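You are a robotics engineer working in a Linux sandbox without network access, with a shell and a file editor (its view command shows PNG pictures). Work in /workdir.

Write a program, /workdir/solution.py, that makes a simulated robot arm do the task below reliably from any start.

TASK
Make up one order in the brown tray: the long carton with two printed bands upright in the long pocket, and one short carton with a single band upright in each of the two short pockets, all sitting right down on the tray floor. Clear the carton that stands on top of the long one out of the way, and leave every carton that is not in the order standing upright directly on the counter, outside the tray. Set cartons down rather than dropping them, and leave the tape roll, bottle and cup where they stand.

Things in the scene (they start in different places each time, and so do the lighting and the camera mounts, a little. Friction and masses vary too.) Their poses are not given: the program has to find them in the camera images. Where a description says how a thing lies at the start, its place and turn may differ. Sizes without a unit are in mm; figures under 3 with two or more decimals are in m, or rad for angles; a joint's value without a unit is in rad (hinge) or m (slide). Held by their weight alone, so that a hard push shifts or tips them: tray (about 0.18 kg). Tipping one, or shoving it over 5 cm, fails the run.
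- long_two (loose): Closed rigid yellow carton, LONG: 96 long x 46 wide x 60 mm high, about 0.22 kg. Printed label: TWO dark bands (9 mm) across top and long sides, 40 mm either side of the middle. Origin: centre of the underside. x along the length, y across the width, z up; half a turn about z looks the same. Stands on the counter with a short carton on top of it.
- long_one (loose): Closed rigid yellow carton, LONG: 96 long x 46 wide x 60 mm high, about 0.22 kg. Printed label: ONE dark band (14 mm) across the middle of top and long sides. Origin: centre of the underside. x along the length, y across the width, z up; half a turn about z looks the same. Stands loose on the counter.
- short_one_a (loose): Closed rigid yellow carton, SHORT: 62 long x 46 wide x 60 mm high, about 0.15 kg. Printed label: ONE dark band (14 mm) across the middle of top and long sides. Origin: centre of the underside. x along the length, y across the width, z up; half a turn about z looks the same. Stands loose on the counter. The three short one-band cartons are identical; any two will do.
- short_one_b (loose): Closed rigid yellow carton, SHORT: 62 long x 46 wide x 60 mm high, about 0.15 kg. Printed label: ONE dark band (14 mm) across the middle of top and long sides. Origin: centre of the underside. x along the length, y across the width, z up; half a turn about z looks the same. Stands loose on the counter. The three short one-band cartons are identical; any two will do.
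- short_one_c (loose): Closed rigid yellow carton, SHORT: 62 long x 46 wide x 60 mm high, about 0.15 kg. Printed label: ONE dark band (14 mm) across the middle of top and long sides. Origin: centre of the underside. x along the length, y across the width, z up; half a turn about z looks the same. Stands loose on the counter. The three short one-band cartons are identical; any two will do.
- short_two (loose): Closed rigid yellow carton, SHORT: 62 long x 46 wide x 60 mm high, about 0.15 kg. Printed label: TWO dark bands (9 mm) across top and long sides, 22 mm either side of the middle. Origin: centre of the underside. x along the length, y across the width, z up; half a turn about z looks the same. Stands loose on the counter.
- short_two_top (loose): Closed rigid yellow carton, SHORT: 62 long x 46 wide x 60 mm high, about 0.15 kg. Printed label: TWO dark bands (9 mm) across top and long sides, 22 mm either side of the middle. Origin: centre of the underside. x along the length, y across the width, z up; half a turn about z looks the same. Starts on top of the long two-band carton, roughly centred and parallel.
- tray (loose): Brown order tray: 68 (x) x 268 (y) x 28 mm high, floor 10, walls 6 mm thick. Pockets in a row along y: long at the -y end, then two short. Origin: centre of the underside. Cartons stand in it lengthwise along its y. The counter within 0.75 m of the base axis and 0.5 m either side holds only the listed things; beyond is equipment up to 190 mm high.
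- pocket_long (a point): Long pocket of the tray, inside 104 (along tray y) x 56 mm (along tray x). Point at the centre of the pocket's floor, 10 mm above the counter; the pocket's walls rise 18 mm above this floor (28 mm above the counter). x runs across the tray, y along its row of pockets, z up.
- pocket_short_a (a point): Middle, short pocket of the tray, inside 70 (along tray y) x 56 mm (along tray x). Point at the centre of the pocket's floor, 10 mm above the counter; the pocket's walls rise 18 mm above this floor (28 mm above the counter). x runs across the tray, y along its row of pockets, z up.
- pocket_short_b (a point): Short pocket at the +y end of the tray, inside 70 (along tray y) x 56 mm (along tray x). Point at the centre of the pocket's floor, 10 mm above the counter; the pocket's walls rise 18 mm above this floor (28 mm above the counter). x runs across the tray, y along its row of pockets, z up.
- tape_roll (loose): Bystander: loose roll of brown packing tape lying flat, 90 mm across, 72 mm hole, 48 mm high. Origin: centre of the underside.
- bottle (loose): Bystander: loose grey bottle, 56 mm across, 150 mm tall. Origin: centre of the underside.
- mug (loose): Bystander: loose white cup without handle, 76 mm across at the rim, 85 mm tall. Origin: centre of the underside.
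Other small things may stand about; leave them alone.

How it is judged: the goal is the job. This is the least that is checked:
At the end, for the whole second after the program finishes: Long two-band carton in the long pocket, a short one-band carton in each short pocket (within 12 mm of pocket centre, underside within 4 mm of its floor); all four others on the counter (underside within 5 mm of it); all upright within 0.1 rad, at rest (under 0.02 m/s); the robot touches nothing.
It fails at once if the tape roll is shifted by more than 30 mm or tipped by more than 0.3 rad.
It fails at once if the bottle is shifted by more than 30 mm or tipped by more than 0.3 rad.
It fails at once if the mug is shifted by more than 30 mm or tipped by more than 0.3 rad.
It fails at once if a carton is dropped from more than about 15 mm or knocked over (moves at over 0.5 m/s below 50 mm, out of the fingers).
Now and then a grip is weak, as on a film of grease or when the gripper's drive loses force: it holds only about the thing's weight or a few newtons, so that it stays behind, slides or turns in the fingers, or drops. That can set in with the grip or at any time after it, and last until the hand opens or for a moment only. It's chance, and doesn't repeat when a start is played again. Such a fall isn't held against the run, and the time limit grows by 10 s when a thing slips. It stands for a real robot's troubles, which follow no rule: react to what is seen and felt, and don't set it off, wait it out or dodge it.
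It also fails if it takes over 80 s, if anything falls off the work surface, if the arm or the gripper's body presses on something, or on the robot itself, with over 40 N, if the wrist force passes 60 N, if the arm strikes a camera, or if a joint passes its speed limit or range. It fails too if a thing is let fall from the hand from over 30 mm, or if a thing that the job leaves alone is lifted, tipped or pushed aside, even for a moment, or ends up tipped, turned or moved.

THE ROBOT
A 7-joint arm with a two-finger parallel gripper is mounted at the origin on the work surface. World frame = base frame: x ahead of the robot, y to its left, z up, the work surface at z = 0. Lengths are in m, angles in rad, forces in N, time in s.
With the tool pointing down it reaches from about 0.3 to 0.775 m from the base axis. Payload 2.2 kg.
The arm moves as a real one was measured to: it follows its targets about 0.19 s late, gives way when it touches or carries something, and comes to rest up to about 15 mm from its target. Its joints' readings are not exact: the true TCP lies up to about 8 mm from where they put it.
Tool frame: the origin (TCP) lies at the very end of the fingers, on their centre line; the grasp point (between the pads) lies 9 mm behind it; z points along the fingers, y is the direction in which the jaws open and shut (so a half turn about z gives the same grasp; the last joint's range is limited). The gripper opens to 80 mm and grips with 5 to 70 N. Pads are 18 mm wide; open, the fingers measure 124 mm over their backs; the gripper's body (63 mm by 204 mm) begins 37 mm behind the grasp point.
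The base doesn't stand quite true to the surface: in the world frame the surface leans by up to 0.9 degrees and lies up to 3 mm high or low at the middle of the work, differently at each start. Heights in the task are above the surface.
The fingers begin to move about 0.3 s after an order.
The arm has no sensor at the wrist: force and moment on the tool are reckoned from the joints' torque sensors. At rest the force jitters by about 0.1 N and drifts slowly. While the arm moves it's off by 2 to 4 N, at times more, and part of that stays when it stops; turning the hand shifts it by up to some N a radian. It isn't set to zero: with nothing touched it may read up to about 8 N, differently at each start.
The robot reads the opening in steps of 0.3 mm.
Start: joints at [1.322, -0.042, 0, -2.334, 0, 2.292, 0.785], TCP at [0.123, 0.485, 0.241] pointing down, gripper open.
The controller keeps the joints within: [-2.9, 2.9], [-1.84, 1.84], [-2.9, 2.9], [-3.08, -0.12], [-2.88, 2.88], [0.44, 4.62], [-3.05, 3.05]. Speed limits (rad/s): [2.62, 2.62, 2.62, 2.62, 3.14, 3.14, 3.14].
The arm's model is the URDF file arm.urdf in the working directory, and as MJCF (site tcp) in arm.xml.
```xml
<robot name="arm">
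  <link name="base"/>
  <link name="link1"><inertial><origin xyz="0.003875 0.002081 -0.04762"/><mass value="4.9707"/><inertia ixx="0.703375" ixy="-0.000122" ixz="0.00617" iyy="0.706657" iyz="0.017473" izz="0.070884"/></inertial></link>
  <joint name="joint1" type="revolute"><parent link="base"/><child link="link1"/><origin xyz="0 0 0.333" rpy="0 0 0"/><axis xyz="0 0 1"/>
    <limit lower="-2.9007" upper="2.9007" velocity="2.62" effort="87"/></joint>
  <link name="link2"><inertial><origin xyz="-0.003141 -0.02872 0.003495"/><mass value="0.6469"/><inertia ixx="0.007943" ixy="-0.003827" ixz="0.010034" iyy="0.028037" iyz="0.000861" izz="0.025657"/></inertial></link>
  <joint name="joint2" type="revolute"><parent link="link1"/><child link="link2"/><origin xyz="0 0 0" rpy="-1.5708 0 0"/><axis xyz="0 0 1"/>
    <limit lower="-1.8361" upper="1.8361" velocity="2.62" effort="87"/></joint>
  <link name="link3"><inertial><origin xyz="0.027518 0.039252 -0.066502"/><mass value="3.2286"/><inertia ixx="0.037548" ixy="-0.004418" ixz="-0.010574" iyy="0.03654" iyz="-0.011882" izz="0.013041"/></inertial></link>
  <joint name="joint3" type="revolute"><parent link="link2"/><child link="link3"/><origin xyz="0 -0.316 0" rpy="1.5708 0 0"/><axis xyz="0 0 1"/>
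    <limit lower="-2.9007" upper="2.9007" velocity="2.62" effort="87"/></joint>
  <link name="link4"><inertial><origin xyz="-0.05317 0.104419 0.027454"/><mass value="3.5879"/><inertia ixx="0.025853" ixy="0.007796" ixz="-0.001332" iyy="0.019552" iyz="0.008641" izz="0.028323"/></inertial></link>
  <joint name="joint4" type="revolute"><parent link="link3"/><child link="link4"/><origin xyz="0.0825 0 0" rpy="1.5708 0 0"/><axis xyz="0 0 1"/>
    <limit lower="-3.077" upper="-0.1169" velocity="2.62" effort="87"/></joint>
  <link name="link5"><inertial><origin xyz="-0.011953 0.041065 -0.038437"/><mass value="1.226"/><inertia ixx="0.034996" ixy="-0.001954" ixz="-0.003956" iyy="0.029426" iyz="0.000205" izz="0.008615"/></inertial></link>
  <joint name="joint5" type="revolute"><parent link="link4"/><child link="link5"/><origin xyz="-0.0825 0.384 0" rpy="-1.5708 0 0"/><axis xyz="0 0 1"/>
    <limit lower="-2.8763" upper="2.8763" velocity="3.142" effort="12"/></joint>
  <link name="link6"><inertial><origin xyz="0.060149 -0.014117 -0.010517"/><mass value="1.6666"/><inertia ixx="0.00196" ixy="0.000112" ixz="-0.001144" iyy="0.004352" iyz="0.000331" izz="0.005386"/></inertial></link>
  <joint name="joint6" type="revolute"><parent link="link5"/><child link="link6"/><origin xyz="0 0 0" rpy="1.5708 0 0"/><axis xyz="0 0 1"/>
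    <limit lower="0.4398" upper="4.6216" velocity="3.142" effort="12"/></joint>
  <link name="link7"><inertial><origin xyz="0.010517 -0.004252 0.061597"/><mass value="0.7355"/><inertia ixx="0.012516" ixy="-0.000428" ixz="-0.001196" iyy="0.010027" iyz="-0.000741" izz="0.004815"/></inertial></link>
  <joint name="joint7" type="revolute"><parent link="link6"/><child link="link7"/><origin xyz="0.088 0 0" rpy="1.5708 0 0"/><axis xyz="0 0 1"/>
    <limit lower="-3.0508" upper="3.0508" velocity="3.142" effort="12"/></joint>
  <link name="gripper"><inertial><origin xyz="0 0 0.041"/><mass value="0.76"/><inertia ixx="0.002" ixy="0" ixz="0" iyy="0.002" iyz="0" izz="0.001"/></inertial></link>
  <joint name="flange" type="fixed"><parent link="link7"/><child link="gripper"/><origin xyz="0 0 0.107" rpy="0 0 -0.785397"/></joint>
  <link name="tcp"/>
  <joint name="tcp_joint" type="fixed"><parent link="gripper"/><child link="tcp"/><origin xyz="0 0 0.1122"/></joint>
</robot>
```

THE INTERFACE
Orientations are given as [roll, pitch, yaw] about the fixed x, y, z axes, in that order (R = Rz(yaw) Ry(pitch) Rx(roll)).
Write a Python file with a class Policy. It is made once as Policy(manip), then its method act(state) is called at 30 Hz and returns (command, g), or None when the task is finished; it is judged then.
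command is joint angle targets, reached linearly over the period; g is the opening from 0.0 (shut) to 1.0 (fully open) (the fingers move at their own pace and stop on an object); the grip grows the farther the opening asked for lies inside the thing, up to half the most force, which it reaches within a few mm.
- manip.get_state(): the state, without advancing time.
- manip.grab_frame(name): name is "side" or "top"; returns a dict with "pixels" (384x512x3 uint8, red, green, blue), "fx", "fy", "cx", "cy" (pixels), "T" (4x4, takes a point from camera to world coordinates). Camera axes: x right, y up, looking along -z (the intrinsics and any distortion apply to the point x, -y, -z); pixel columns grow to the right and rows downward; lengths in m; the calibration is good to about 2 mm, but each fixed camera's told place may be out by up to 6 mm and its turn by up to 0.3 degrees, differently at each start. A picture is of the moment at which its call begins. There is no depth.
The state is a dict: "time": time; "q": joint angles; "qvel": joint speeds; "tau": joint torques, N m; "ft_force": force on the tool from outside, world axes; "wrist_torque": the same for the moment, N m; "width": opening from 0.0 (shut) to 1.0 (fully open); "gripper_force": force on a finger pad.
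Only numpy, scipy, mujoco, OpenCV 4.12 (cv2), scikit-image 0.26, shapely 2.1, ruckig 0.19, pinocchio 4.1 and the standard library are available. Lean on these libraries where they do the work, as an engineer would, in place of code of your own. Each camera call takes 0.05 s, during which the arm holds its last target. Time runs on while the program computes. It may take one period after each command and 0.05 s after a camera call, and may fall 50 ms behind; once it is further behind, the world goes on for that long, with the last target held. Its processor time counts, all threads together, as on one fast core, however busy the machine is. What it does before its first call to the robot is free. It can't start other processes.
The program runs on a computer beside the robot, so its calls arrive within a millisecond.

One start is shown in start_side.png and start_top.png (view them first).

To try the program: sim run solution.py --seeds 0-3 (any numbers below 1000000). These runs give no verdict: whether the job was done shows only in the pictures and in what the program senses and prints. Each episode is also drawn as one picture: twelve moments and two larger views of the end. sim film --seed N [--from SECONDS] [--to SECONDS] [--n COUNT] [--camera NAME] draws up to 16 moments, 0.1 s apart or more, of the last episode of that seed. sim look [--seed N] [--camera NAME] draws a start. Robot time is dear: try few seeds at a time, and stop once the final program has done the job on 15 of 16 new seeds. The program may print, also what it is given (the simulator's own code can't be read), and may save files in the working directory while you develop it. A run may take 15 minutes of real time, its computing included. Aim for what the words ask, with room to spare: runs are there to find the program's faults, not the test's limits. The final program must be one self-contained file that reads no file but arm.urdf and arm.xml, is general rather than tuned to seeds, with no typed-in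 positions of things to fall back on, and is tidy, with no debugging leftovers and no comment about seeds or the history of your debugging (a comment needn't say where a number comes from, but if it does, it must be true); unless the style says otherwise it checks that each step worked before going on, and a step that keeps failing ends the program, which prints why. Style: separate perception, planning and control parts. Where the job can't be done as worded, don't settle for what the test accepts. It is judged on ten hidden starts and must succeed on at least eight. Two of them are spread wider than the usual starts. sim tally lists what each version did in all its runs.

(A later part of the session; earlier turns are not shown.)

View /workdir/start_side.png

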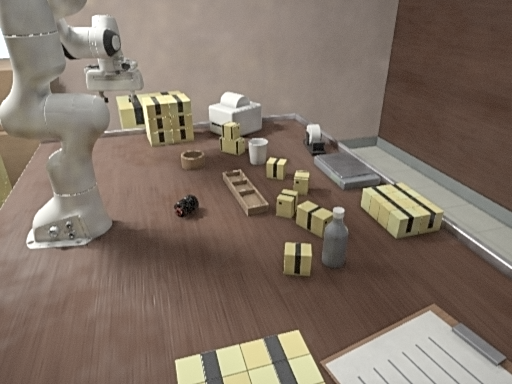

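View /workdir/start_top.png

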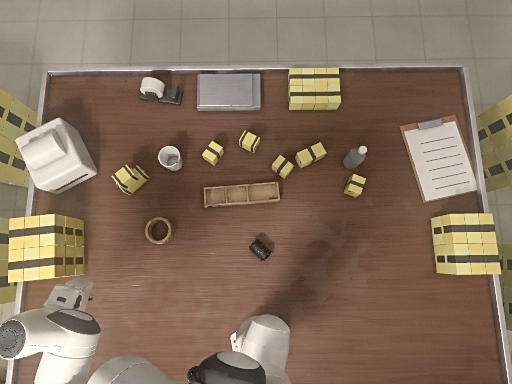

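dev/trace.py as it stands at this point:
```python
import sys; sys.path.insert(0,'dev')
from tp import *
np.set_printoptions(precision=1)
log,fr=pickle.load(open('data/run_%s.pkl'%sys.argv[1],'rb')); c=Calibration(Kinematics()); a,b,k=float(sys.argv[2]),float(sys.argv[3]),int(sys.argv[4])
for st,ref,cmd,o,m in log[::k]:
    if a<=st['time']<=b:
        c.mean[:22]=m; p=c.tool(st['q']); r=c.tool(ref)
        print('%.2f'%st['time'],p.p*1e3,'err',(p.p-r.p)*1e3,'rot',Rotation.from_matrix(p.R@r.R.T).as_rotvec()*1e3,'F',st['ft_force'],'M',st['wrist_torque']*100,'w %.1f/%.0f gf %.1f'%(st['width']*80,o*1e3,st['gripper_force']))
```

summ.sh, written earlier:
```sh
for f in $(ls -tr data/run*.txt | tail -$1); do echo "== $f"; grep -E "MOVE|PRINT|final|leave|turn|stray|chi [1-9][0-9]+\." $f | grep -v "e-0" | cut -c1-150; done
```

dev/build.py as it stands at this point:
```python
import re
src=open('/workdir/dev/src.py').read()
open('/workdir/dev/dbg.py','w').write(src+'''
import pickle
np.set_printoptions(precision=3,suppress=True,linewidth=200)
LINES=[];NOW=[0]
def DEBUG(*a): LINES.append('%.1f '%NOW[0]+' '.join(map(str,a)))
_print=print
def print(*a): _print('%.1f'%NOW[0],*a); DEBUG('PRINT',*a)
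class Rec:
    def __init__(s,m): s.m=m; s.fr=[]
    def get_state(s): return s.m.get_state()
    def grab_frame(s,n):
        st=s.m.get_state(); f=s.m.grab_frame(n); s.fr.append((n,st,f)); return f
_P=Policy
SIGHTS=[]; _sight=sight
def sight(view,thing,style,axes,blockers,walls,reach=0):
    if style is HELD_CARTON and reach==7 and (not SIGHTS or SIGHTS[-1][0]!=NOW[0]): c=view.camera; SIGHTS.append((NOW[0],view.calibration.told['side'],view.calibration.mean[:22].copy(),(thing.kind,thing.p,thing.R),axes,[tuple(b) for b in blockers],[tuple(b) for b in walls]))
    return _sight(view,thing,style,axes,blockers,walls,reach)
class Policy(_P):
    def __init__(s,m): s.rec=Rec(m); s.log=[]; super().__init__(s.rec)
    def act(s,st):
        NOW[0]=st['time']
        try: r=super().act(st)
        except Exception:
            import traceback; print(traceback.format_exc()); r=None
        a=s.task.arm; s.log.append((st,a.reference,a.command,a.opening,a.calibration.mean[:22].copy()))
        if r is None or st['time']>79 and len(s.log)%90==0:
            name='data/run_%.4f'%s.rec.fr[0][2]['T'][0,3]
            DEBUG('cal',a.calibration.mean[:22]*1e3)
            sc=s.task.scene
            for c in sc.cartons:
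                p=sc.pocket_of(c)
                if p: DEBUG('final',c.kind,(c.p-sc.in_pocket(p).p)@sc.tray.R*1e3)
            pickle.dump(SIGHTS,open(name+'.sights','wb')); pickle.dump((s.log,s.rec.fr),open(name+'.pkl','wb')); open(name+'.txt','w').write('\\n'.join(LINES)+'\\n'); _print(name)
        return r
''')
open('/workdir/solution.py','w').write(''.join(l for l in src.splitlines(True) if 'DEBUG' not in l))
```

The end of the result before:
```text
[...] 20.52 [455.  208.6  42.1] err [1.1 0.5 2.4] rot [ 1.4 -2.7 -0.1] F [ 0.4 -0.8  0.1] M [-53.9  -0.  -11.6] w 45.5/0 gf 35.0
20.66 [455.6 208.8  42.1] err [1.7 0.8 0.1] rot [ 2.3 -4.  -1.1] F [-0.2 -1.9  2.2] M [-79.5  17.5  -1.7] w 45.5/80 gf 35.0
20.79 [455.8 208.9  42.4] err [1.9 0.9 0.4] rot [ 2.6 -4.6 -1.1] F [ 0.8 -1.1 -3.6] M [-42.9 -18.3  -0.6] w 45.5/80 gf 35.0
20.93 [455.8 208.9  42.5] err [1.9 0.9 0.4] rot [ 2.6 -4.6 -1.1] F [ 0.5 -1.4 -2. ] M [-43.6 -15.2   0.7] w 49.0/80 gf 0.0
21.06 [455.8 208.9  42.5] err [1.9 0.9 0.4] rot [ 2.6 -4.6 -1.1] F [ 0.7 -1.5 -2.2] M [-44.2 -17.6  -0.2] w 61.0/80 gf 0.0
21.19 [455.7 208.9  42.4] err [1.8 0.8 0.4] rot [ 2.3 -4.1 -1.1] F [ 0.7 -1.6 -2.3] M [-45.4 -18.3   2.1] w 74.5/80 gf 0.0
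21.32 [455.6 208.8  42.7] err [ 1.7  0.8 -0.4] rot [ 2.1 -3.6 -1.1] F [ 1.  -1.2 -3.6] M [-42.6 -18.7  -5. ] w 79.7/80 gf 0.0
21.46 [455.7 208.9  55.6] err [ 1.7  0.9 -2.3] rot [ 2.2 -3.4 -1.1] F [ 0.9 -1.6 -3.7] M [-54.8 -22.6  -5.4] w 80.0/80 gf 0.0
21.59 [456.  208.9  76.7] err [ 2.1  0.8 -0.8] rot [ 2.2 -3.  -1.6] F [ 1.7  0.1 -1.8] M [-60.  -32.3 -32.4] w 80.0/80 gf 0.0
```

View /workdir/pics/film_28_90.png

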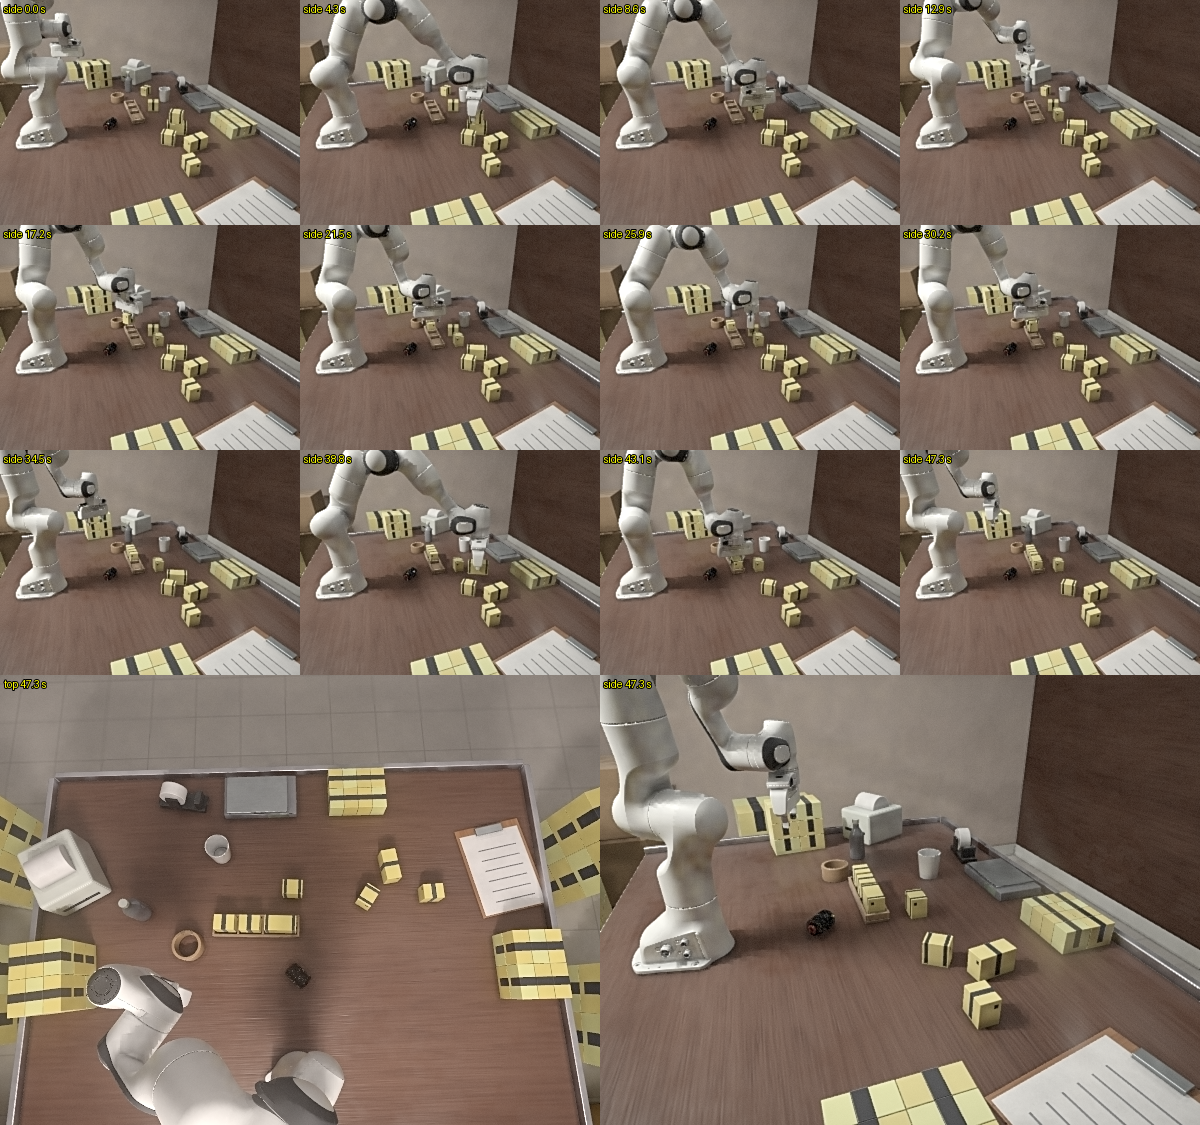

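```bash
cd /workdir && export OMP_NUM_THREADS=1; cat > dev/mk_drop.py <<'E'
open('dev/tc.py','w').write(open('dev/dbg.py').read()+'''
_Q=Policy; _show=Task.show; CNT=[0,None]
def show(self,hold,goal):
    CNT[0]+=1
    if CNT[0]==2: CNT[1]=NOW[0]+0.55
    return (yield from _show(self,hold,goal))
Task.show=show
class Policy(_Q):
    def act(s,st):
        r=super().act(st)
        if r and CNT[1] and CNT[1]<st['time']<CNT[1]+0.12: r=(r[0],0.8)
        return r
''')
E
python dev/mk_drop.py; sim run dev/tc.py --seeds 93-94; sh dev/summ.sh 2
```

```text
seed 93: ran (56.87 s, 1.57 s of it while the program computed)
  peaks (forces smoothed over 0.04 s; joint_speed as a share of its limit): {'wrist_N': 10.64, 'joint_speed': 0.61}
  printed:
    18.0 Setback: the carton slipped out of the fingers.
    55.4 The order is complete.
    data/run_0.2264
seed 94: ran (60.3 s, 1.73 s of it while the program computed)
  peaks (forces smoothed over 0.04 s; joint_speed as a share of its limit): {'wrist_N': 9.53, 'joint_speed': 0.64}
  printed:
    5.2 The grip is weak; gripping again.
    20.5 Setback: the carton slipped out of the fingers.
    26.7 The grip is weak; gripping again.
    58.8 The order is complete.
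    data/run_0.2500
seed 93 drawn, picture: /workdir/pics/film_30_93.png
seed 94 drawn, picture: /workdir/pics/film_30_94.png
2 run
== data/run_0.2264.txt
0.0 MOVE short_two [0.514 0.438 0.09 ] -> [0.46 0.12 0.03] room 0.0170 merit 0.0170 0.08 0.08 [0.    0.    0.003]
6.1   hold turn 0.006901300166591541
8.7   leave: underside 0.0015
11.2 MOVE short_one [ 0.498 -0.459  0.03 ] -> [ 0.473 -0.012  0.04 ] room 0.0170 merit 0.0170 0.08 0.08 [0.    0.    0.003]
18.0 PRINT Setback: the carton slipped out of the fingers.
20.3   stray short_one [ 0.513 -0.384  0.03 ] [-0.  0.  1.]
20.3 MOVE short_one [ 0.513 -0.385  0.03 ] -> [ 0.473 -0.012  0.04 ] room 0.0170 merit 0.0170 0.08 0.08 [0.    0.    0.003]
26.6   hold turn 0.06370544981736233
29.4   leave: underside 0.0006
31.7 MOVE short_one [ 0.685 -0.126  0.03 ] -> [ 0.47  -0.088  0.04 ] room 0.0170 merit 0.0124 0.08 0.08 [0.008 0.    0.003]
37.3   hold turn 0.030153782070088172
40.4   leave: underside 0.0002
42.9 MOVE long_two [0.513 0.44  0.03 ] -> [ 0.467 -0.181  0.04 ] room 0.0170 merit 0.0170 0.08 0.08 [0.    0.    0.003]
49.9   hold turn 0.001509383206464526
53.0   leave: underside 0.0006
55.4 PRINT The order is complete.
55.4 final short_one [ 1.866 -2.766  0.   ]
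55.4 final short_one [ 2.15  -1.921  0.   ]
55.4 final long_two [ 1.399 -2.027  0.   ]
== data/run_0.2500.txt
0.0 MOVE short_two [0.635 0.004 0.09 ] -> [ 0.3  -0.22  0.03] room 0.0170 merit 0.0170 0.08 0.08 [0.    0.    0.003]
5.2 PRINT The grip is weak; gripping again.
9.3   hold turn 0.022797687527852842
11.9   leave: underside -0.0012
14.7 MOVE short_one [0.331 0.396 0.03 ] -> [0.478 0.014 0.04 ] room 0.0170 merit 0.0170 0.08 0.08 [0.    0.    0.003]
20.5 PRINT Setback: the carton slipped out of the fingers.
22.6   stray short_one [0.402 0.297 0.03 ] [-0.  0.  1.]
22.6 MOVE short_one [0.402 0.296 0.03 ] -> [0.478 0.014 0.04 ] room 0.0170 merit 0.0170 0.08 0.08 [0.    0.    0.003]
26.7 PRINT The grip is weak; gripping again.
30.1   hold turn 0.0015958676168702306
33.2   leave: underside 0.0010
35.5 MOVE short_one [ 0.568 -0.386  0.03 ] -> [ 0.461 -0.06   0.04 ] room 0.0170 merit 0.0170 0.08 0.08 [0.    0.    0.003]
42.1   hold turn 0.0035209342733989986
45.3   leave: underside 0.0000
47.7 MOVE long_two [0.641 0.007 0.03 ] -> [ 0.44  -0.151  0.04 ] room 0.0170 merit 0.0170 0.08 0.08 [0.    0.    0.003]
53.4   hold turn 0.00855867481960506
56.4   leave: underside 0.0006
58.8 PRINT The order is complete.
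58.8 final short_one [1.945 1.847 0.   ]
58.8 final short_one [2.072 0.737 0.   ]
58.8 final long_two [ 2.108 -0.616  0.   ]
```

```bash
cd /workdir && md5sum solution.py; sim run solution.py --seeds 100-103; cat > dev/ends.py <<'E'
import sys,glob,cv2,numpy as np,os
ims=[]
for s in sys.argv[1:]:
    f=max(glob.glob('pics/film_*_%s.png'%s),key=os.path.getmtime); im=cv2.imread(f)[675:]
    a=np.hstack([im[90:370,90:530],im[120:400,720:1120]]); a=cv2.resize(a,None,fx=1.8,fy=1.8,interpolation=cv2.INTER_CUBIC); cv2.putText(a,s,(5,25),0,.9,(0,255,255),2); ims.append(a)
cv2.imwrite('/tmp/e.png',np.vstack(ims))
E
python dev/ends.py 100 101 102 103
```

View /tmp/e.png

```text
6b86c0ea63f2bb13f82e813bd5d599b2  solution.py
seed 100: ran (49.96 s, 1.09 s of it while the program computed)
  peaks (forces smoothed over 0.04 s; joint_speed as a share of its limit): {'wrist_N': 8.89, 'joint_speed': 0.61}
  printed:
    The order is complete.
seed 101: ran (59.62 s, 1.52 s of it while the program computed)
  peaks (forces smoothed over 0.04 s; joint_speed as a share of its limit): {'wrist_N': 24.03, 'joint_speed': 0.65}
  printed:
    Setback: the fingers met something on the way down.
    Stopped: a pose on the way is out of the arm's reach.
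seed 102: ran (49.35 s, 0.92 s of it while the program computed)
  peaks (forces smoothed over 0.04 s; joint_speed as a share of its limit): {'wrist_N': 10.08, 'joint_speed': 0.61}
  printed:
    The grip is weak; gripping again.
    The order is complete.
seed 103: ran (46.53 s, 1.09 s of it while the program computed)
  peaks (forces smoothed over 0.04 s; joint_speed as a share of its limit): {'wrist_N': 10.06, 'joint_speed': 0.61}
  printed:
    The carton has slipped in the fingers; allowing for that.
    The order is complete.
seed 100 drawn, picture: /workdir/pics/film_34_100.png
seed 101 drawn, picture: /workdir/pics/film_34_101.png
seed 102 drawn, picture: /workdir/pics/film_34_102.png
seed 103 drawn, picture: /workdir/pics/film_34_103.png
4 run
```

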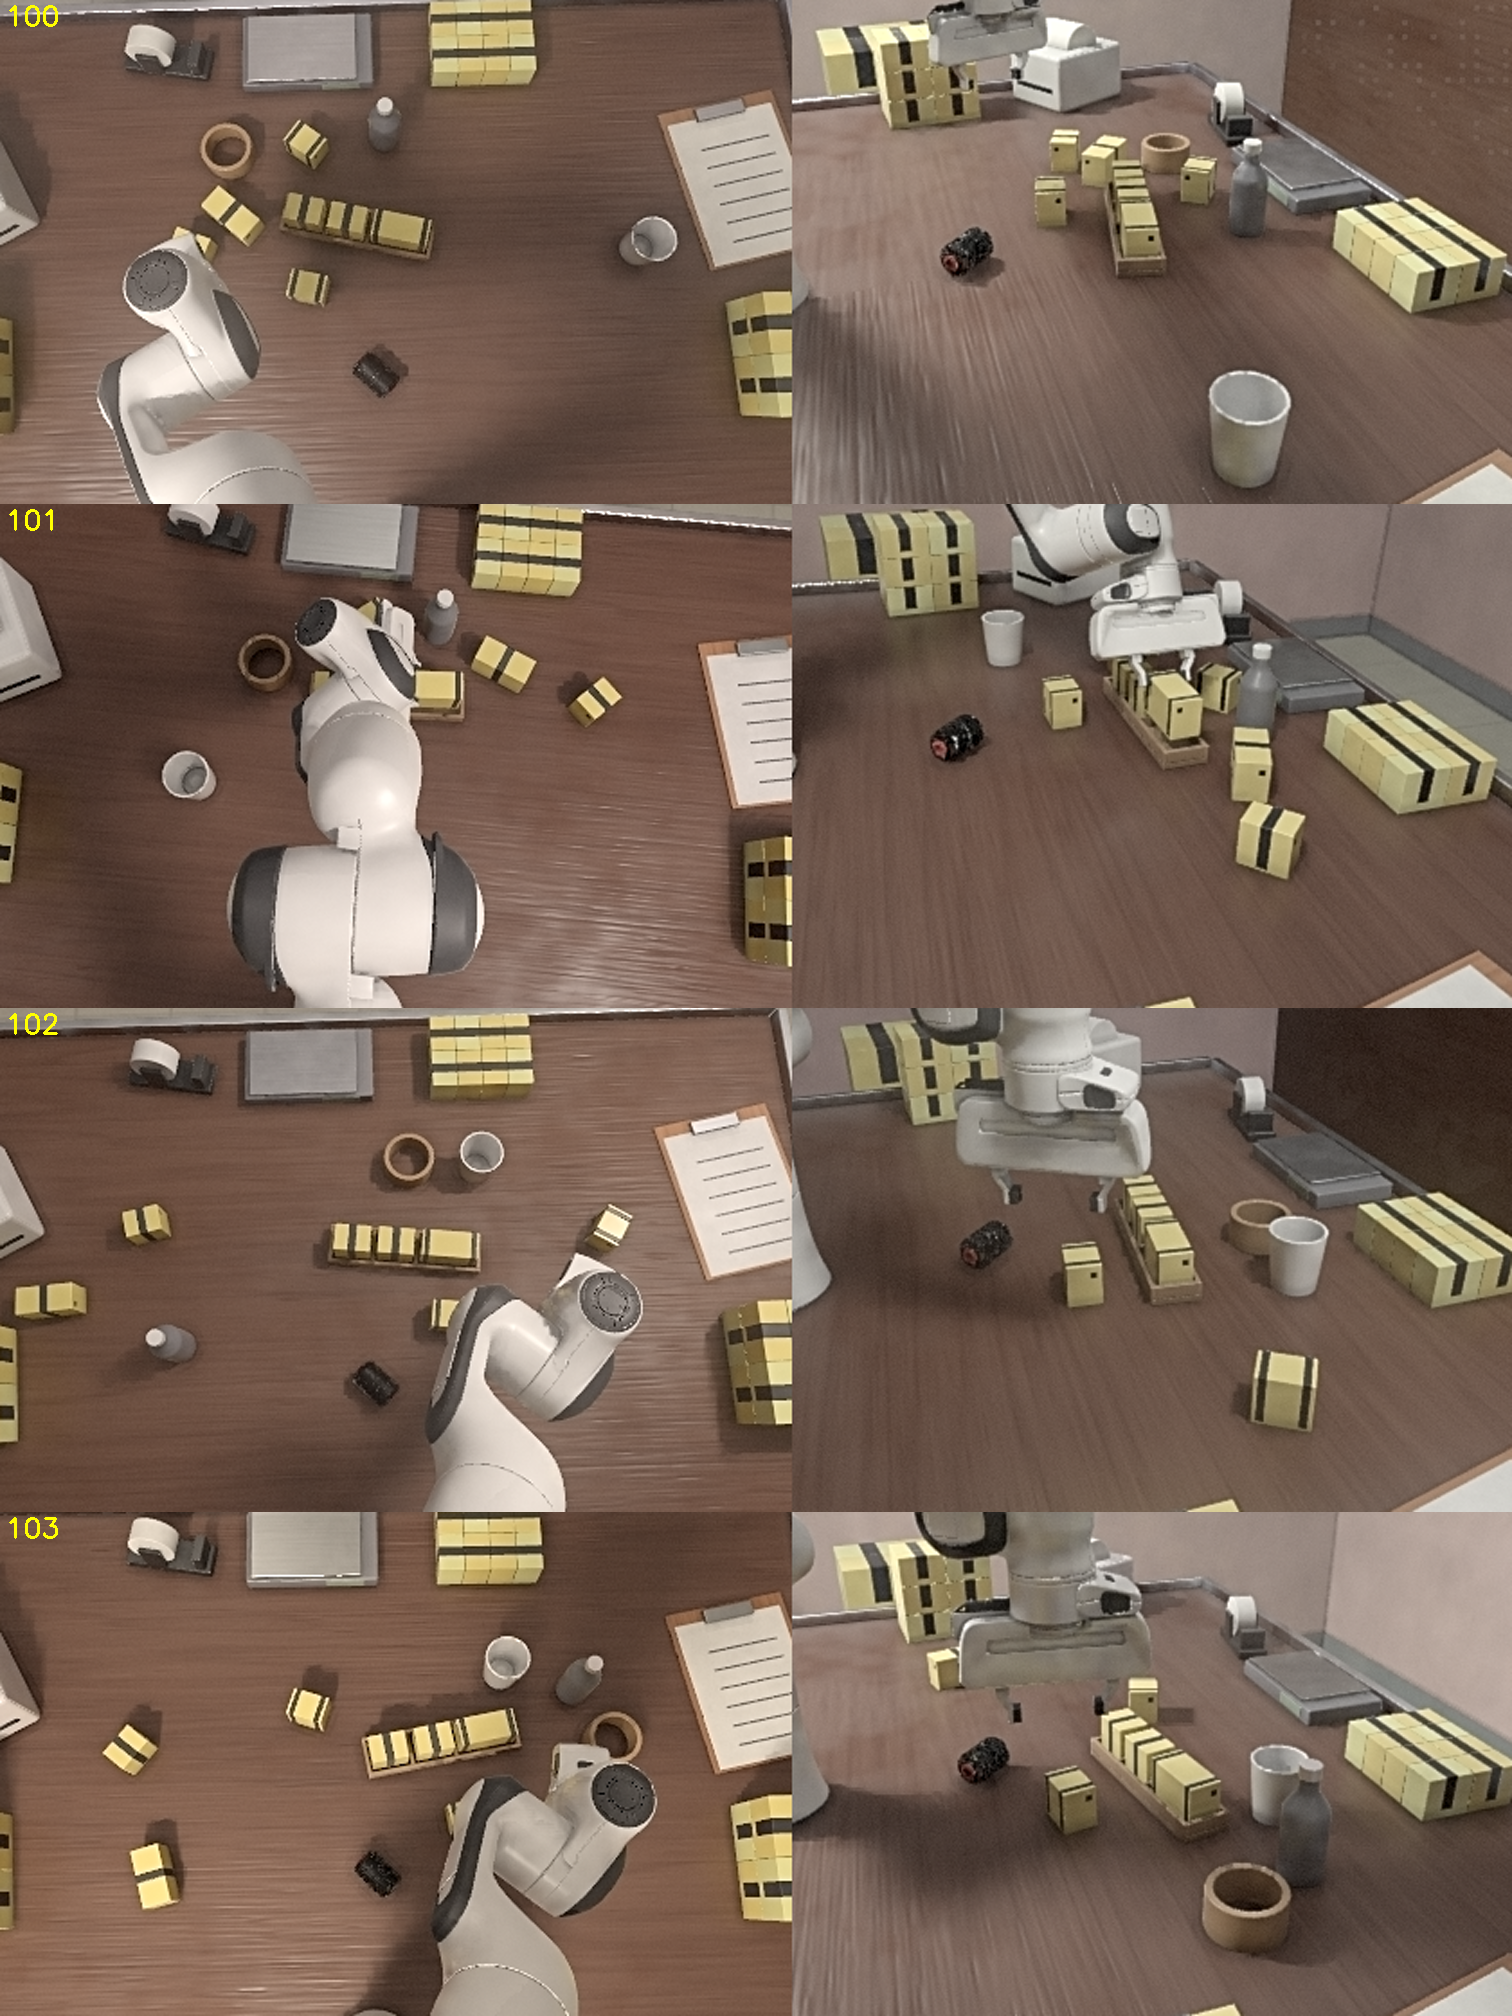

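```bash
cd /workdir && export OMP_NUM_THREADS=1; sim run dev/dbg.py --seeds 101; sh dev/summ.sh 1
```

View /workdir/pics/film_34_101.png

```text
seed 101: ran (59.75 s, 1.72 s of it while the program computed)
  peaks (forces smoothed over 0.04 s; joint_speed as a share of its limit): {'wrist_N': 24.29, 'joint_speed': 0.65}
  printed:
    30.8 Setback: the fingers met something on the way down.
    58.5 Stopped: a pose on the way is out of the arm's reach.
    data/run_0.2240
seed 101 drawn, picture: /workdir/pics/film_35_101.png
1 run
== data/run_0.2240.txt
0.0 MOVE short_two [ 0.543 -0.434  0.09 ] -> [0.46 0.06 0.03] room 0.0170 merit 0.0170 0.08 0.08 [0.    0.    0.003]
9.0   hold turn 0.0222317213251583
11.3   leave: underside -0.0024
14.1 MOVE short_one [0.579 0.411 0.03 ] -> [0.585 0.097 0.04 ] room 0.0170 merit 0.0170 0.08 0.08 [0.    0.    0.003]
21.3   hold turn 0.029832649639569823
24.0   leave: underside -0.0005
26.5    upd [ 0.002 -3.22 ] chi 14.082143793425944 sd [0.601 0.849]
26.5 MOVE short_one [0.441 0.541 0.03 ] -> [0.589 0.021 0.04 ] room 0.0070 merit 0.0033 0.08 0.08 [0.    0.    0.003]
30.8 PRINT Setback: the fingers met something on the way down.
33.1 MOVE short_one [0.441 0.541 0.03 ] -> [0.589 0.021 0.04 ] room 0.0070 merit 0.0033 0.08 0.08 [0.    0.    0.003]
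41.1   hold turn 0.04180459019751511
44.2   leave: underside -0.0001
46.7 MOVE long_two [ 0.544 -0.434  0.03 ] -> [ 0.593 -0.073  0.04 ] room 0.0137 merit -0.0089 0.08 0.08 [-0.03   0.     0.017]
56.6   hold turn 0.019982687583493492
58.5 PRINT Stopped: a pose on the way is out of the arm's reach.
58.5 final short_one [1.186 0.888 0.   ]
58.5 final short_one [1.223 0.112 0.   ]
```

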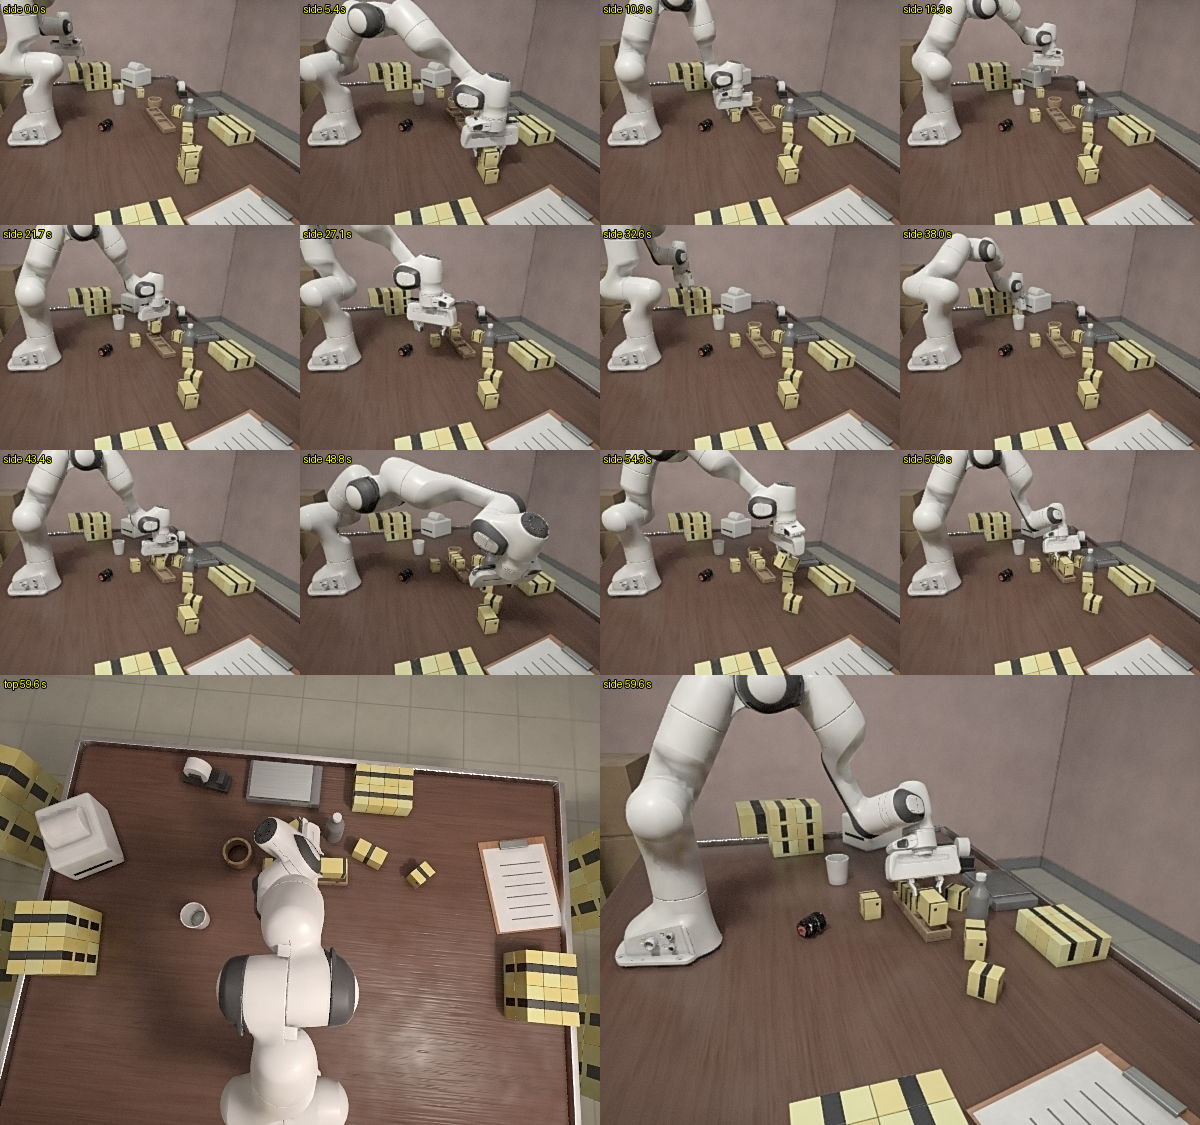

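```bash
cd /workdir && export OMP_NUM_THREADS=1; python dev/trace.py 0.2240 29.2 31.4 2; python dev/trace.py 0.2240 35.6 37.5 3; python - <<'E'
import pickle,numpy as np
np.set_printoptions(precision=2,suppress=True,linewidth=200)
log,fr=pickle.load(open('data/run_0.2240.pkl','rb'))
for st,ref,cmd,o,m in log[::12]:
    if st['time']>46 or 28<st['time']<32: print('%.1f'%st['time'],ref,np.linalg.norm(st['ft_force']).round(1))
i=np.argmax([np.linalg.norm(l[0]['ft_force']) for l in log]); print(log[i][0]['time'],log[i][0]['ft_force'])
E
grep found data/run_0.2240.txt; sim film --seed 101 --from 29.8 --to 31.3 --n 6 --camera top
```

```text
29.20 [442.8 544.  133.4] err [2.1 3.3 5.8] rot [ 9.6 -5.8 -3.1] F [ 6.  -0.5  4.5] M [280.  -43.1 153.6] w 80.0/80 gf 0.0
29.27 [444.8 543.6 118. ] err [ 4.1  2.9 11.4] rot [12.9 -8.  -5. ] F [ 5.2 -7.5 -0. ] M [ 65.2 -55.1 138.6] w 80.0/80 gf 0.0
29.33 [445.8 541.5 102.7] err [ 5.1  0.8 11.8] rot [ 9.5 -7.  -8.4] F [ 8.9 -6.8  1.5] M [100.8 -93.  100.4] w 80.0/80 gf 0.0
29.40 [446.9 539.7  91. ] err [ 6.2 -1.   8.7] rot [  7.4  -8.2 -10.4] F [ 9.2 -6.9  0.4] M [  84.7 -123.5   93.7] w 80.0/80 gf 0.0
29.47 [447.2 539.1  84.4] err [ 6.5 -1.7  4.4] rot [  7.1  -9.  -11. ] F [10.9 -7.1  0.6] M [  85.6 -142.8   77.2] w 80.0/80 gf 0.0
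29.53 [447.1 538.5  81. ] err [ 6.4 -2.2  1. ] rot [  4.6  -7.5 -11.2] F [10.9 -8.4  2.1] M [  82.2 -114.9   92.4] w 80.0/80 gf 0.0
29.60 [447.  538.5  79.8] err [ 6.3 -2.3 -0.2] rot [  3.6  -6.8 -11.3] F [12.8 -5.3 -1.1] M [  81.9 -152.9   58.4] w 80.0/80 gf 0.0
29.67 [447.1 538.4  79.7] err [ 6.4 -2.3 -0.3] rot [  3.3  -7.  -11.3] F [12.9 -5.6 -2.7] M [  58.8 -161.5   55.9] w 80.0/80 gf 0.0
29.73 [447.1 538.4  79.7] err [ 6.4 -2.3 -0.3] rot [  3.2  -7.2 -11.1] F [13.1 -5.6 -2.5] M [  62.  -161.1   54.3] w 80.0/80 gf 0.0
29.80 [447.1 538.4  79.7] err [ 6.4 -2.3 -0.3] rot [  3.2  -7.2 -11.1] F [13.  -5.6 -2.6] M [  62.  -162.2   55.4] w 80.0/80 gf 0.0
29.87 [447.1 538.4  79.7] err [ 6.4 -2.3 -0.3] rot [  3.2  -7.2 -11.1] F [13.  -5.6 -2.4] M [  61.5 -160.9   55.7] w 80.0/80 gf 0.0
29.93 [447.1 538.4  79.7] err [ 6.4 -2.3 -0.3] rot [  3.2  -7.2 -11. ] F [13.3 -5.7 -2.6] M [  58.6 -164.8   53.9] w 80.0/80 gf 0.0
30.00 [447.1 538.4  79.7] err [ 6.4 -2.3 -0.3] rot [  3.1  -7.2 -11. ] F [13.8 -5.9 -2.4] M [  58.2 -170.4   49.2] w 80.0/80 gf 0.0
30.07 [447.  538.4  79.7] err [ 6.3 -2.3 -0.3] rot [  3.   -7.1 -11. ] F [14.4 -5.9 -2.3] M [  59.6 -175.6   46.5] w 80.0/80 gf 0.0
30.13 [447.  538.4  79.7] err [ 6.3 -2.3 -0.3] rot [  3.   -7.1 -10.9] F [14.8 -5.9 -2.3] M [  61.2 -180.7   43.6] w 80.0/80 gf 0.0
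30.20 [447.  538.4  79.7] err [ 6.3 -2.3 -0.3] rot [  2.9  -7.  -10.9] F [15.2 -5.9 -2.2] M [  61.2 -187.    38.6] w 80.0/80 gf 0.0
30.27 [446.9 538.4  79.7] err [ 6.2 -2.3 -0.3] rot [  2.8  -6.9 -10.9] F [15.7 -5.7 -2.1] M [  60.8 -192.4   34.6] w 80.0/80 gf 0.0
30.33 [446.9 538.4  79.7] err [ 6.2 -2.3 -0.3] rot [  2.8  -6.8 -10.8] F [16.3 -6.  -2.1] M [  59.7 -199.2   28.8] w 80.0/80 gf 0.0
30.40 [446.8 538.4  79.7] err [ 6.1 -2.3 -0.3] rot [  2.7  -6.8 -10.8] F [16.9 -5.9 -2.2] M [  60.1 -207.4   24.3] w 80.0/80 gf 0.0
30.47 [446.8 538.4  79.7] err [ 6.1 -2.3 -0.3] rot [  2.7  -6.7 -10.8] F [17.2 -5.8 -2.1] M [  59.7 -211.9   20.7] w 80.0/80 gf 0.0
30.53 [446.8 538.4  79.6] err [ 6.1 -2.3 -0.4] rot [  2.6  -6.6 -10.8] F [17.5 -5.7 -2. ] M [  62.4 -215.5   16.1] w 80.0/80 gf 0.0
30.60 [446.8 538.4  79.6] err [ 6.1 -2.3 -0.3] rot [  2.6  -6.6 -10.8] F [17.6 -5.5 -1.8] M [  64.8 -215.3   14. ] w 80.0/80 gf 0.0
30.67 [446.7 538.3  79.4] err [ 6.  -2.4  0.5] rot [  2.2  -6.3 -10.7] F [16.6 -7.9  3.9] M [  84.2 -174.5   34.6] w 80.0/80 gf 0.0
30.73 [446.6 538.3  78.6] err [ 5.9 -2.4  2.9] rot [  1.6  -5.8 -10.7] F [17.1 -7.7  4.9] M [  96.3 -171.6   37.3] w 80.0/80 gf 0.0
30.80 [446.5 538.4  75.6] err [ 5.8 -2.4 -1.8] rot [  0.2  -4.6 -10.5] F [17.2 -7.9  5.7] M [  95.8 -145.7   39.7] w 80.0/80 gf 0.0
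30.87 [446.3 538.3  70.1] err [ 5.6 -2.4 -7.8] rot [ -2.4  -2.5 -10.6] F [20.9 -5.7  3.6] M [ 124.2 -206.7    6.1] w 80.0/80 gf 0.0
30.93 [446.2 537.6  68.8] err [  5.5  -3.2 -11.8] rot [ -4.8  -1.1 -12.6] F [16.4 -8.4 -6.4] M [  26.3 -193.7   53.1] w 80.0/80 gf 0.0
31.00 [446.5 538.1  74.5] err [  5.8  -2.7 -12. ] rot [ -4.8  -1.9 -11.4] F [15.4 -8.3 -8.3] M [  15.9 -233.    54. ] w 80.0/80 gf 0.0
31.07 [446.6 539.4  85.8] err [ 5.9 -1.4 -9.5] rot [ -3.3  -2.  -10.5] F [16.1 -8.9 -6.2] M [  38.3 -196.8   82.8] w 80.0/80 gf 0.0
31.13 [445.5 540.9 100. ] err [ 4.8  0.2 -6. ] rot [-1.7 -0.7 -7.2] F [13.5 -7.2 -3.4] M [  57.7 -182.8   77.7] w 80.0/80 gf 0.0
31.20 [444.3 542.3 114.1] err [ 3.6  1.6 -2.9] rot [ 0.6 -0.8 -5.1] F [13.6 -7.4 -3.6] M [  63.9 -211.5   91.8] w 80.0/80 gf 0.0
31.27 [443.4 542.7 125.4] err [ 2.7  2.  -1.5] rot [ 1.5 -1.3 -3.6] F [11.8 -5.5 -2.7] M [  53.9 -205.1   62.4] w 80.0/80 gf 0.0
31.33 [442.2 542.6 132.8] err [ 1.5  1.9 -1.5] rot [ 0.9 -0.8 -1.4] F [12.6 -4.8 -2.6] M [  52.8 -217.    43.2] w 80.0/80 gf 0.0
31.40 [441.3 542.4 136.6] err [ 0.6  1.6 -1.9] rot [0.5 0.3 0.5] F [11.1 -6.2 -1.3] M [  57.9 -165.    73.4] w 80.0/80 gf 0.0
35.66 [447.  538.9  81.1] err [ 6.3 -1.9  1.1] rot [  4.9  -6.  -11. ] F [12.5 -5.9  0.8] M [  79.5 -109.9   62.7] w 80.0/80 gf 0.0
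35.76 [447.  538.9  81.1] err [ 6.3 -1.9  1.1] rot [  4.9  -6.  -10.9] F [12.9 -6.4  1.1] M [  76.6 -115.3   62. ] w 80.0/80 gf 0.0
35.86 [446.9 538.9  81.1] err [ 6.2 -1.8  1.1] rot [  4.9  -6.  -10.9] F [13.3 -6.7  1.1] M [  71.4 -120.5   57.7] w 80.0/80 gf 0.0
35.96 [446.9 538.9  81.1] err [ 6.2 -1.8  1.1] rot [  4.8  -5.9 -10.8] F [14.1 -6.6  1.4] M [  71.5 -128.7   50.2] w 80.0/80 gf 0.0
36.06 [446.8 538.9  81.1] err [ 6.1 -1.8  1.1] rot [  4.7  -5.9 -10.7] F [14.9 -6.8  1.5] M [  73.7 -136.4   45.5] w 80.0/80 gf 0.0
36.16 [446.8 538.9  81.1] err [ 6.1 -1.8  1.1] rot [  4.6  -5.8 -10.7] F [15.7 -6.8  1.7] M [  74.7 -143.5   39.9] w 80.0/80 gf 0.0
36.26 [446.7 538.9  81.1] err [ 6.1 -1.8  1.1] rot [  4.5  -5.7 -10.6] F [16.2 -6.8  1.7] M [  78.1 -149.4   34.8] w 80.0/80 gf 0.0
36.36 [446.7 538.9  81. ] err [ 6.  -1.9  1.1] rot [  4.4  -5.6 -10.6] F [16.7 -6.2  1.9] M [  81.2 -154.2   27.2] w 80.0/80 gf 0.0
36.46 [446.5 538.6  79.6] err [ 5.8 -2.1  2. ] rot [  3.   -4.5 -10.6] F [17.9 -7.   5.8] M [ 102.7 -157.7   17.6] w 80.0/80 gf 0.0
36.56 [446.4 538.6  73.5] err [ 5.7 -2.1  3.4] rot [  1.8  -3.6 -10.5] F [18.7 -7.2  5.9] M [  95.7 -155.    15.4] w 80.0/80 gf 0.0
36.66 [446.3 538.8  62.1] err [ 5.6 -1.9  3.6] rot [  0.3  -2.5 -10.2] F [17.8 -7.9  5.4] M [ 104.6 -154.8   38.7] w 80.0/80 gf 0.0
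36.76 [446.3 538.9  49. ] err [ 5.6 -1.8  2.6] rot [  0.8  -2.7 -10.3] F [19.9 -7.5  3.2] M [ 103.3 -186.2   24.3] w 80.0/80 gf 0.0
36.86 [446.2 538.5  38.9] err [ 5.5 -2.2  1.6] rot [  2.7  -3.3 -11.6] F [19.3 -7.7  3.8] M [ 111.8 -174.8   28.8] w 80.0/80 gf 0.0
36.96 [446.1 538.2  34.9] err [ 5.4 -2.6  1.6] rot [  2.2  -2.9 -11.8] F [19.5 -7.5  3.8] M [  87.  -162.7   14. ] w 80.0/80 gf 0.0
37.06 [446.  538.   34.2] err [ 5.3 -2.8  1.2] rot [  1.5  -2.3 -11.8] F [20.6 -5.3  3.4] M [ 105.2 -188.1  -11.4] w 80.0/0 gf 0.0
37.16 [446.  537.9  34.1] err [ 5.3 -2.8  1.1] rot [  1.4  -2.3 -11.8] F [21.  -4.7  2.8] M [ 103.5 -190.5  -18.8] w 80.0/0 gf 0.0
37.26 [446.  537.9  34.1] err [ 5.3 -2.8  1.1] rot [  1.4  -2.3 -11.8] F [20.8 -4.8  3. ] M [ 104.6 -189.2  -15.7] w 80.0/0 gf 0.0
37.36 [446.  537.9  34.1] err [ 5.3 -2.8  1.1] rot [  1.4  -2.2 -11.8] F [20.9 -4.9  3.2] M [ 105.2 -188.5  -16.3] w 80.0/0 gf 0.0
37.46 [446.  537.9  34.1] err [ 5.3 -2.8  1.1] rot [  1.4  -2.2 -11.8] F [20.6 -5.   3.3] M [ 105.9 -185.7  -18.1] w 73.8/0 gf 0.0
28.1 [ 0.28  0.25  0.01 -2.07 -0.02  2.34 -1.25] 8.1
28.5 [ 0.71  0.47  0.   -1.73 -0.02  2.22 -1.57] 6.9
28.9 [ 0.89  0.57 -0.01 -1.57 -0.01  2.16 -1.7 ] 7.7
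29.3 [ 0.9   0.71 -0.01 -1.59 -0.01  2.32 -1.71] 9.1
29.7 [ 0.9   0.76 -0.01 -1.59 -0.01  2.36 -1.71] 14.3
30.1 [ 0.9   0.76 -0.01 -1.59 -0.01  2.36 -1.71] 15.7
30.5 [ 0.9   0.76 -0.01 -1.59 -0.01  2.36 -1.71] 18.3
30.9 [ 0.9   0.76 -0.01 -1.58 -0.01  2.36 -1.71] 21.9
31.3 [ 0.9   0.68 -0.01 -1.59 -0.01  2.28 -1.71] 13.3
31.7 [ 0.9   0.65 -0.01 -1.59 -0.01  2.26 -1.71] 8.1
46.2 [-0.34  0.03 -0.01 -2.37 -0.    2.42 -0.8 ] 6.6
46.6 [-0.64 -0.14 -0.01 -2.58  0.    2.46 -0.81] 4.6
47.3 [-0.65 -0.13 -0.01 -2.56  0.02  2.45 -0.84] 3.6
47.7 [-0.69  0.08 -0.01 -2.29  0.15  2.31 -1.1 ] 3.7
48.1 [-0.79  0.47  0.02 -1.7   0.28  1.95 -1.43] 4.9
48.5 [-0.84  0.84  0.04 -1.08  0.34  1.59 -1.57] 4.3
48.9 [-0.84  0.95  0.03 -0.95  0.36  1.56 -1.59] 5.7
49.3 [-0.84  1.04  0.03 -0.97  0.36  1.66 -1.63] 5.2
49.7 [-0.83  1.08  0.03 -0.96  0.36  1.69 -1.64] 5.3
50.1 [-0.83  1.11  0.03 -0.95  0.36  1.71 -1.64] 5.5
50.5 [-0.83  1.14  0.03 -0.93  0.36  1.72 -1.65] 4.7
50.9 [-0.83  1.14  0.03 -0.93  0.36  1.72 -1.65] 5.1
51.3 [-0.83  1.14  0.03 -0.93  0.36  1.72 -1.65] 5.0
51.7 [-0.83  1.13  0.03 -0.94  0.36  1.71 -1.64] 5.1
52.1 [-0.84  1.04  0.03 -0.97  0.36  1.66 -1.63] 6.2
52.5 [-0.84  0.94  0.03 -0.94  0.36  1.54 -1.58] 5.8
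52.9 [-0.82  0.89  0.02 -1.01  0.36  1.57 -1.53] 6.5
53.3 [-0.77  0.77  0.02 -1.2   0.35  1.72 -1.35] 7.1
53.7 [-0.67  0.62  0.01 -1.46  0.32  1.94 -1.  ] 7.0
54.1 [-0.53  0.48 -0.   -1.72  0.25  2.2  -0.47] 7.6
54.5 [-0.36  0.36 -0.02 -1.93  0.08  2.44  0.24] 7.5
54.9 [-0.15  0.29 -0.1  -2.08 -0.2   2.58  1.05] 8.8
55.3 [ 0.05  0.25 -0.19 -2.14 -0.48  2.59  1.78] 9.3
55.7 [ 0.16  0.23 -0.21 -2.17 -0.67  2.53  2.29] 10.1
56.1 [ 0.18  0.23 -0.18 -2.17 -0.76  2.49  2.53] 9.8
56.5 [ 0.14  0.23 -0.12 -2.17 -0.79  2.47  2.58] 11.0
57.0 [ 0.08  0.25 -0.05 -2.12 -0.75  2.37  2.67] 10.0
57.4 [ 0.07  0.31 -0.01 -2.03 -0.69  2.23  2.84] 9.8
57.8 [ 0.06  0.48 -0.03 -2.02 -0.78  2.36  2.96] 9.7
58.2 [ 0.06  0.5  -0.02 -2.02 -0.79  2.37  2.97] 9.7
34.8583 [ 17.92 -22.62  25.66]
0.0   found ['short_one'] [0.439 0.536 0.03 ] 0.9566088318824768
0.0   found ['short_one'] [0.577 0.407 0.03 ] 0.9463270902633667
0.0   found ['long_one'] [ 0.662 -0.192  0.03 ] 0.9410127401351929
0.0   found ['long_two', 'short_two'] [ 0.544 -0.433  0.03 ] 0.9374275207519531
0.0   found ['short_one'] [ 0.611 -0.354  0.03 ] 0.9344409704208374
0.0   found ['short_two'] [0.719 0.047 0.03 ] 0.9276105761528015
picture: /workdir/pics/part_0_101.png
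```

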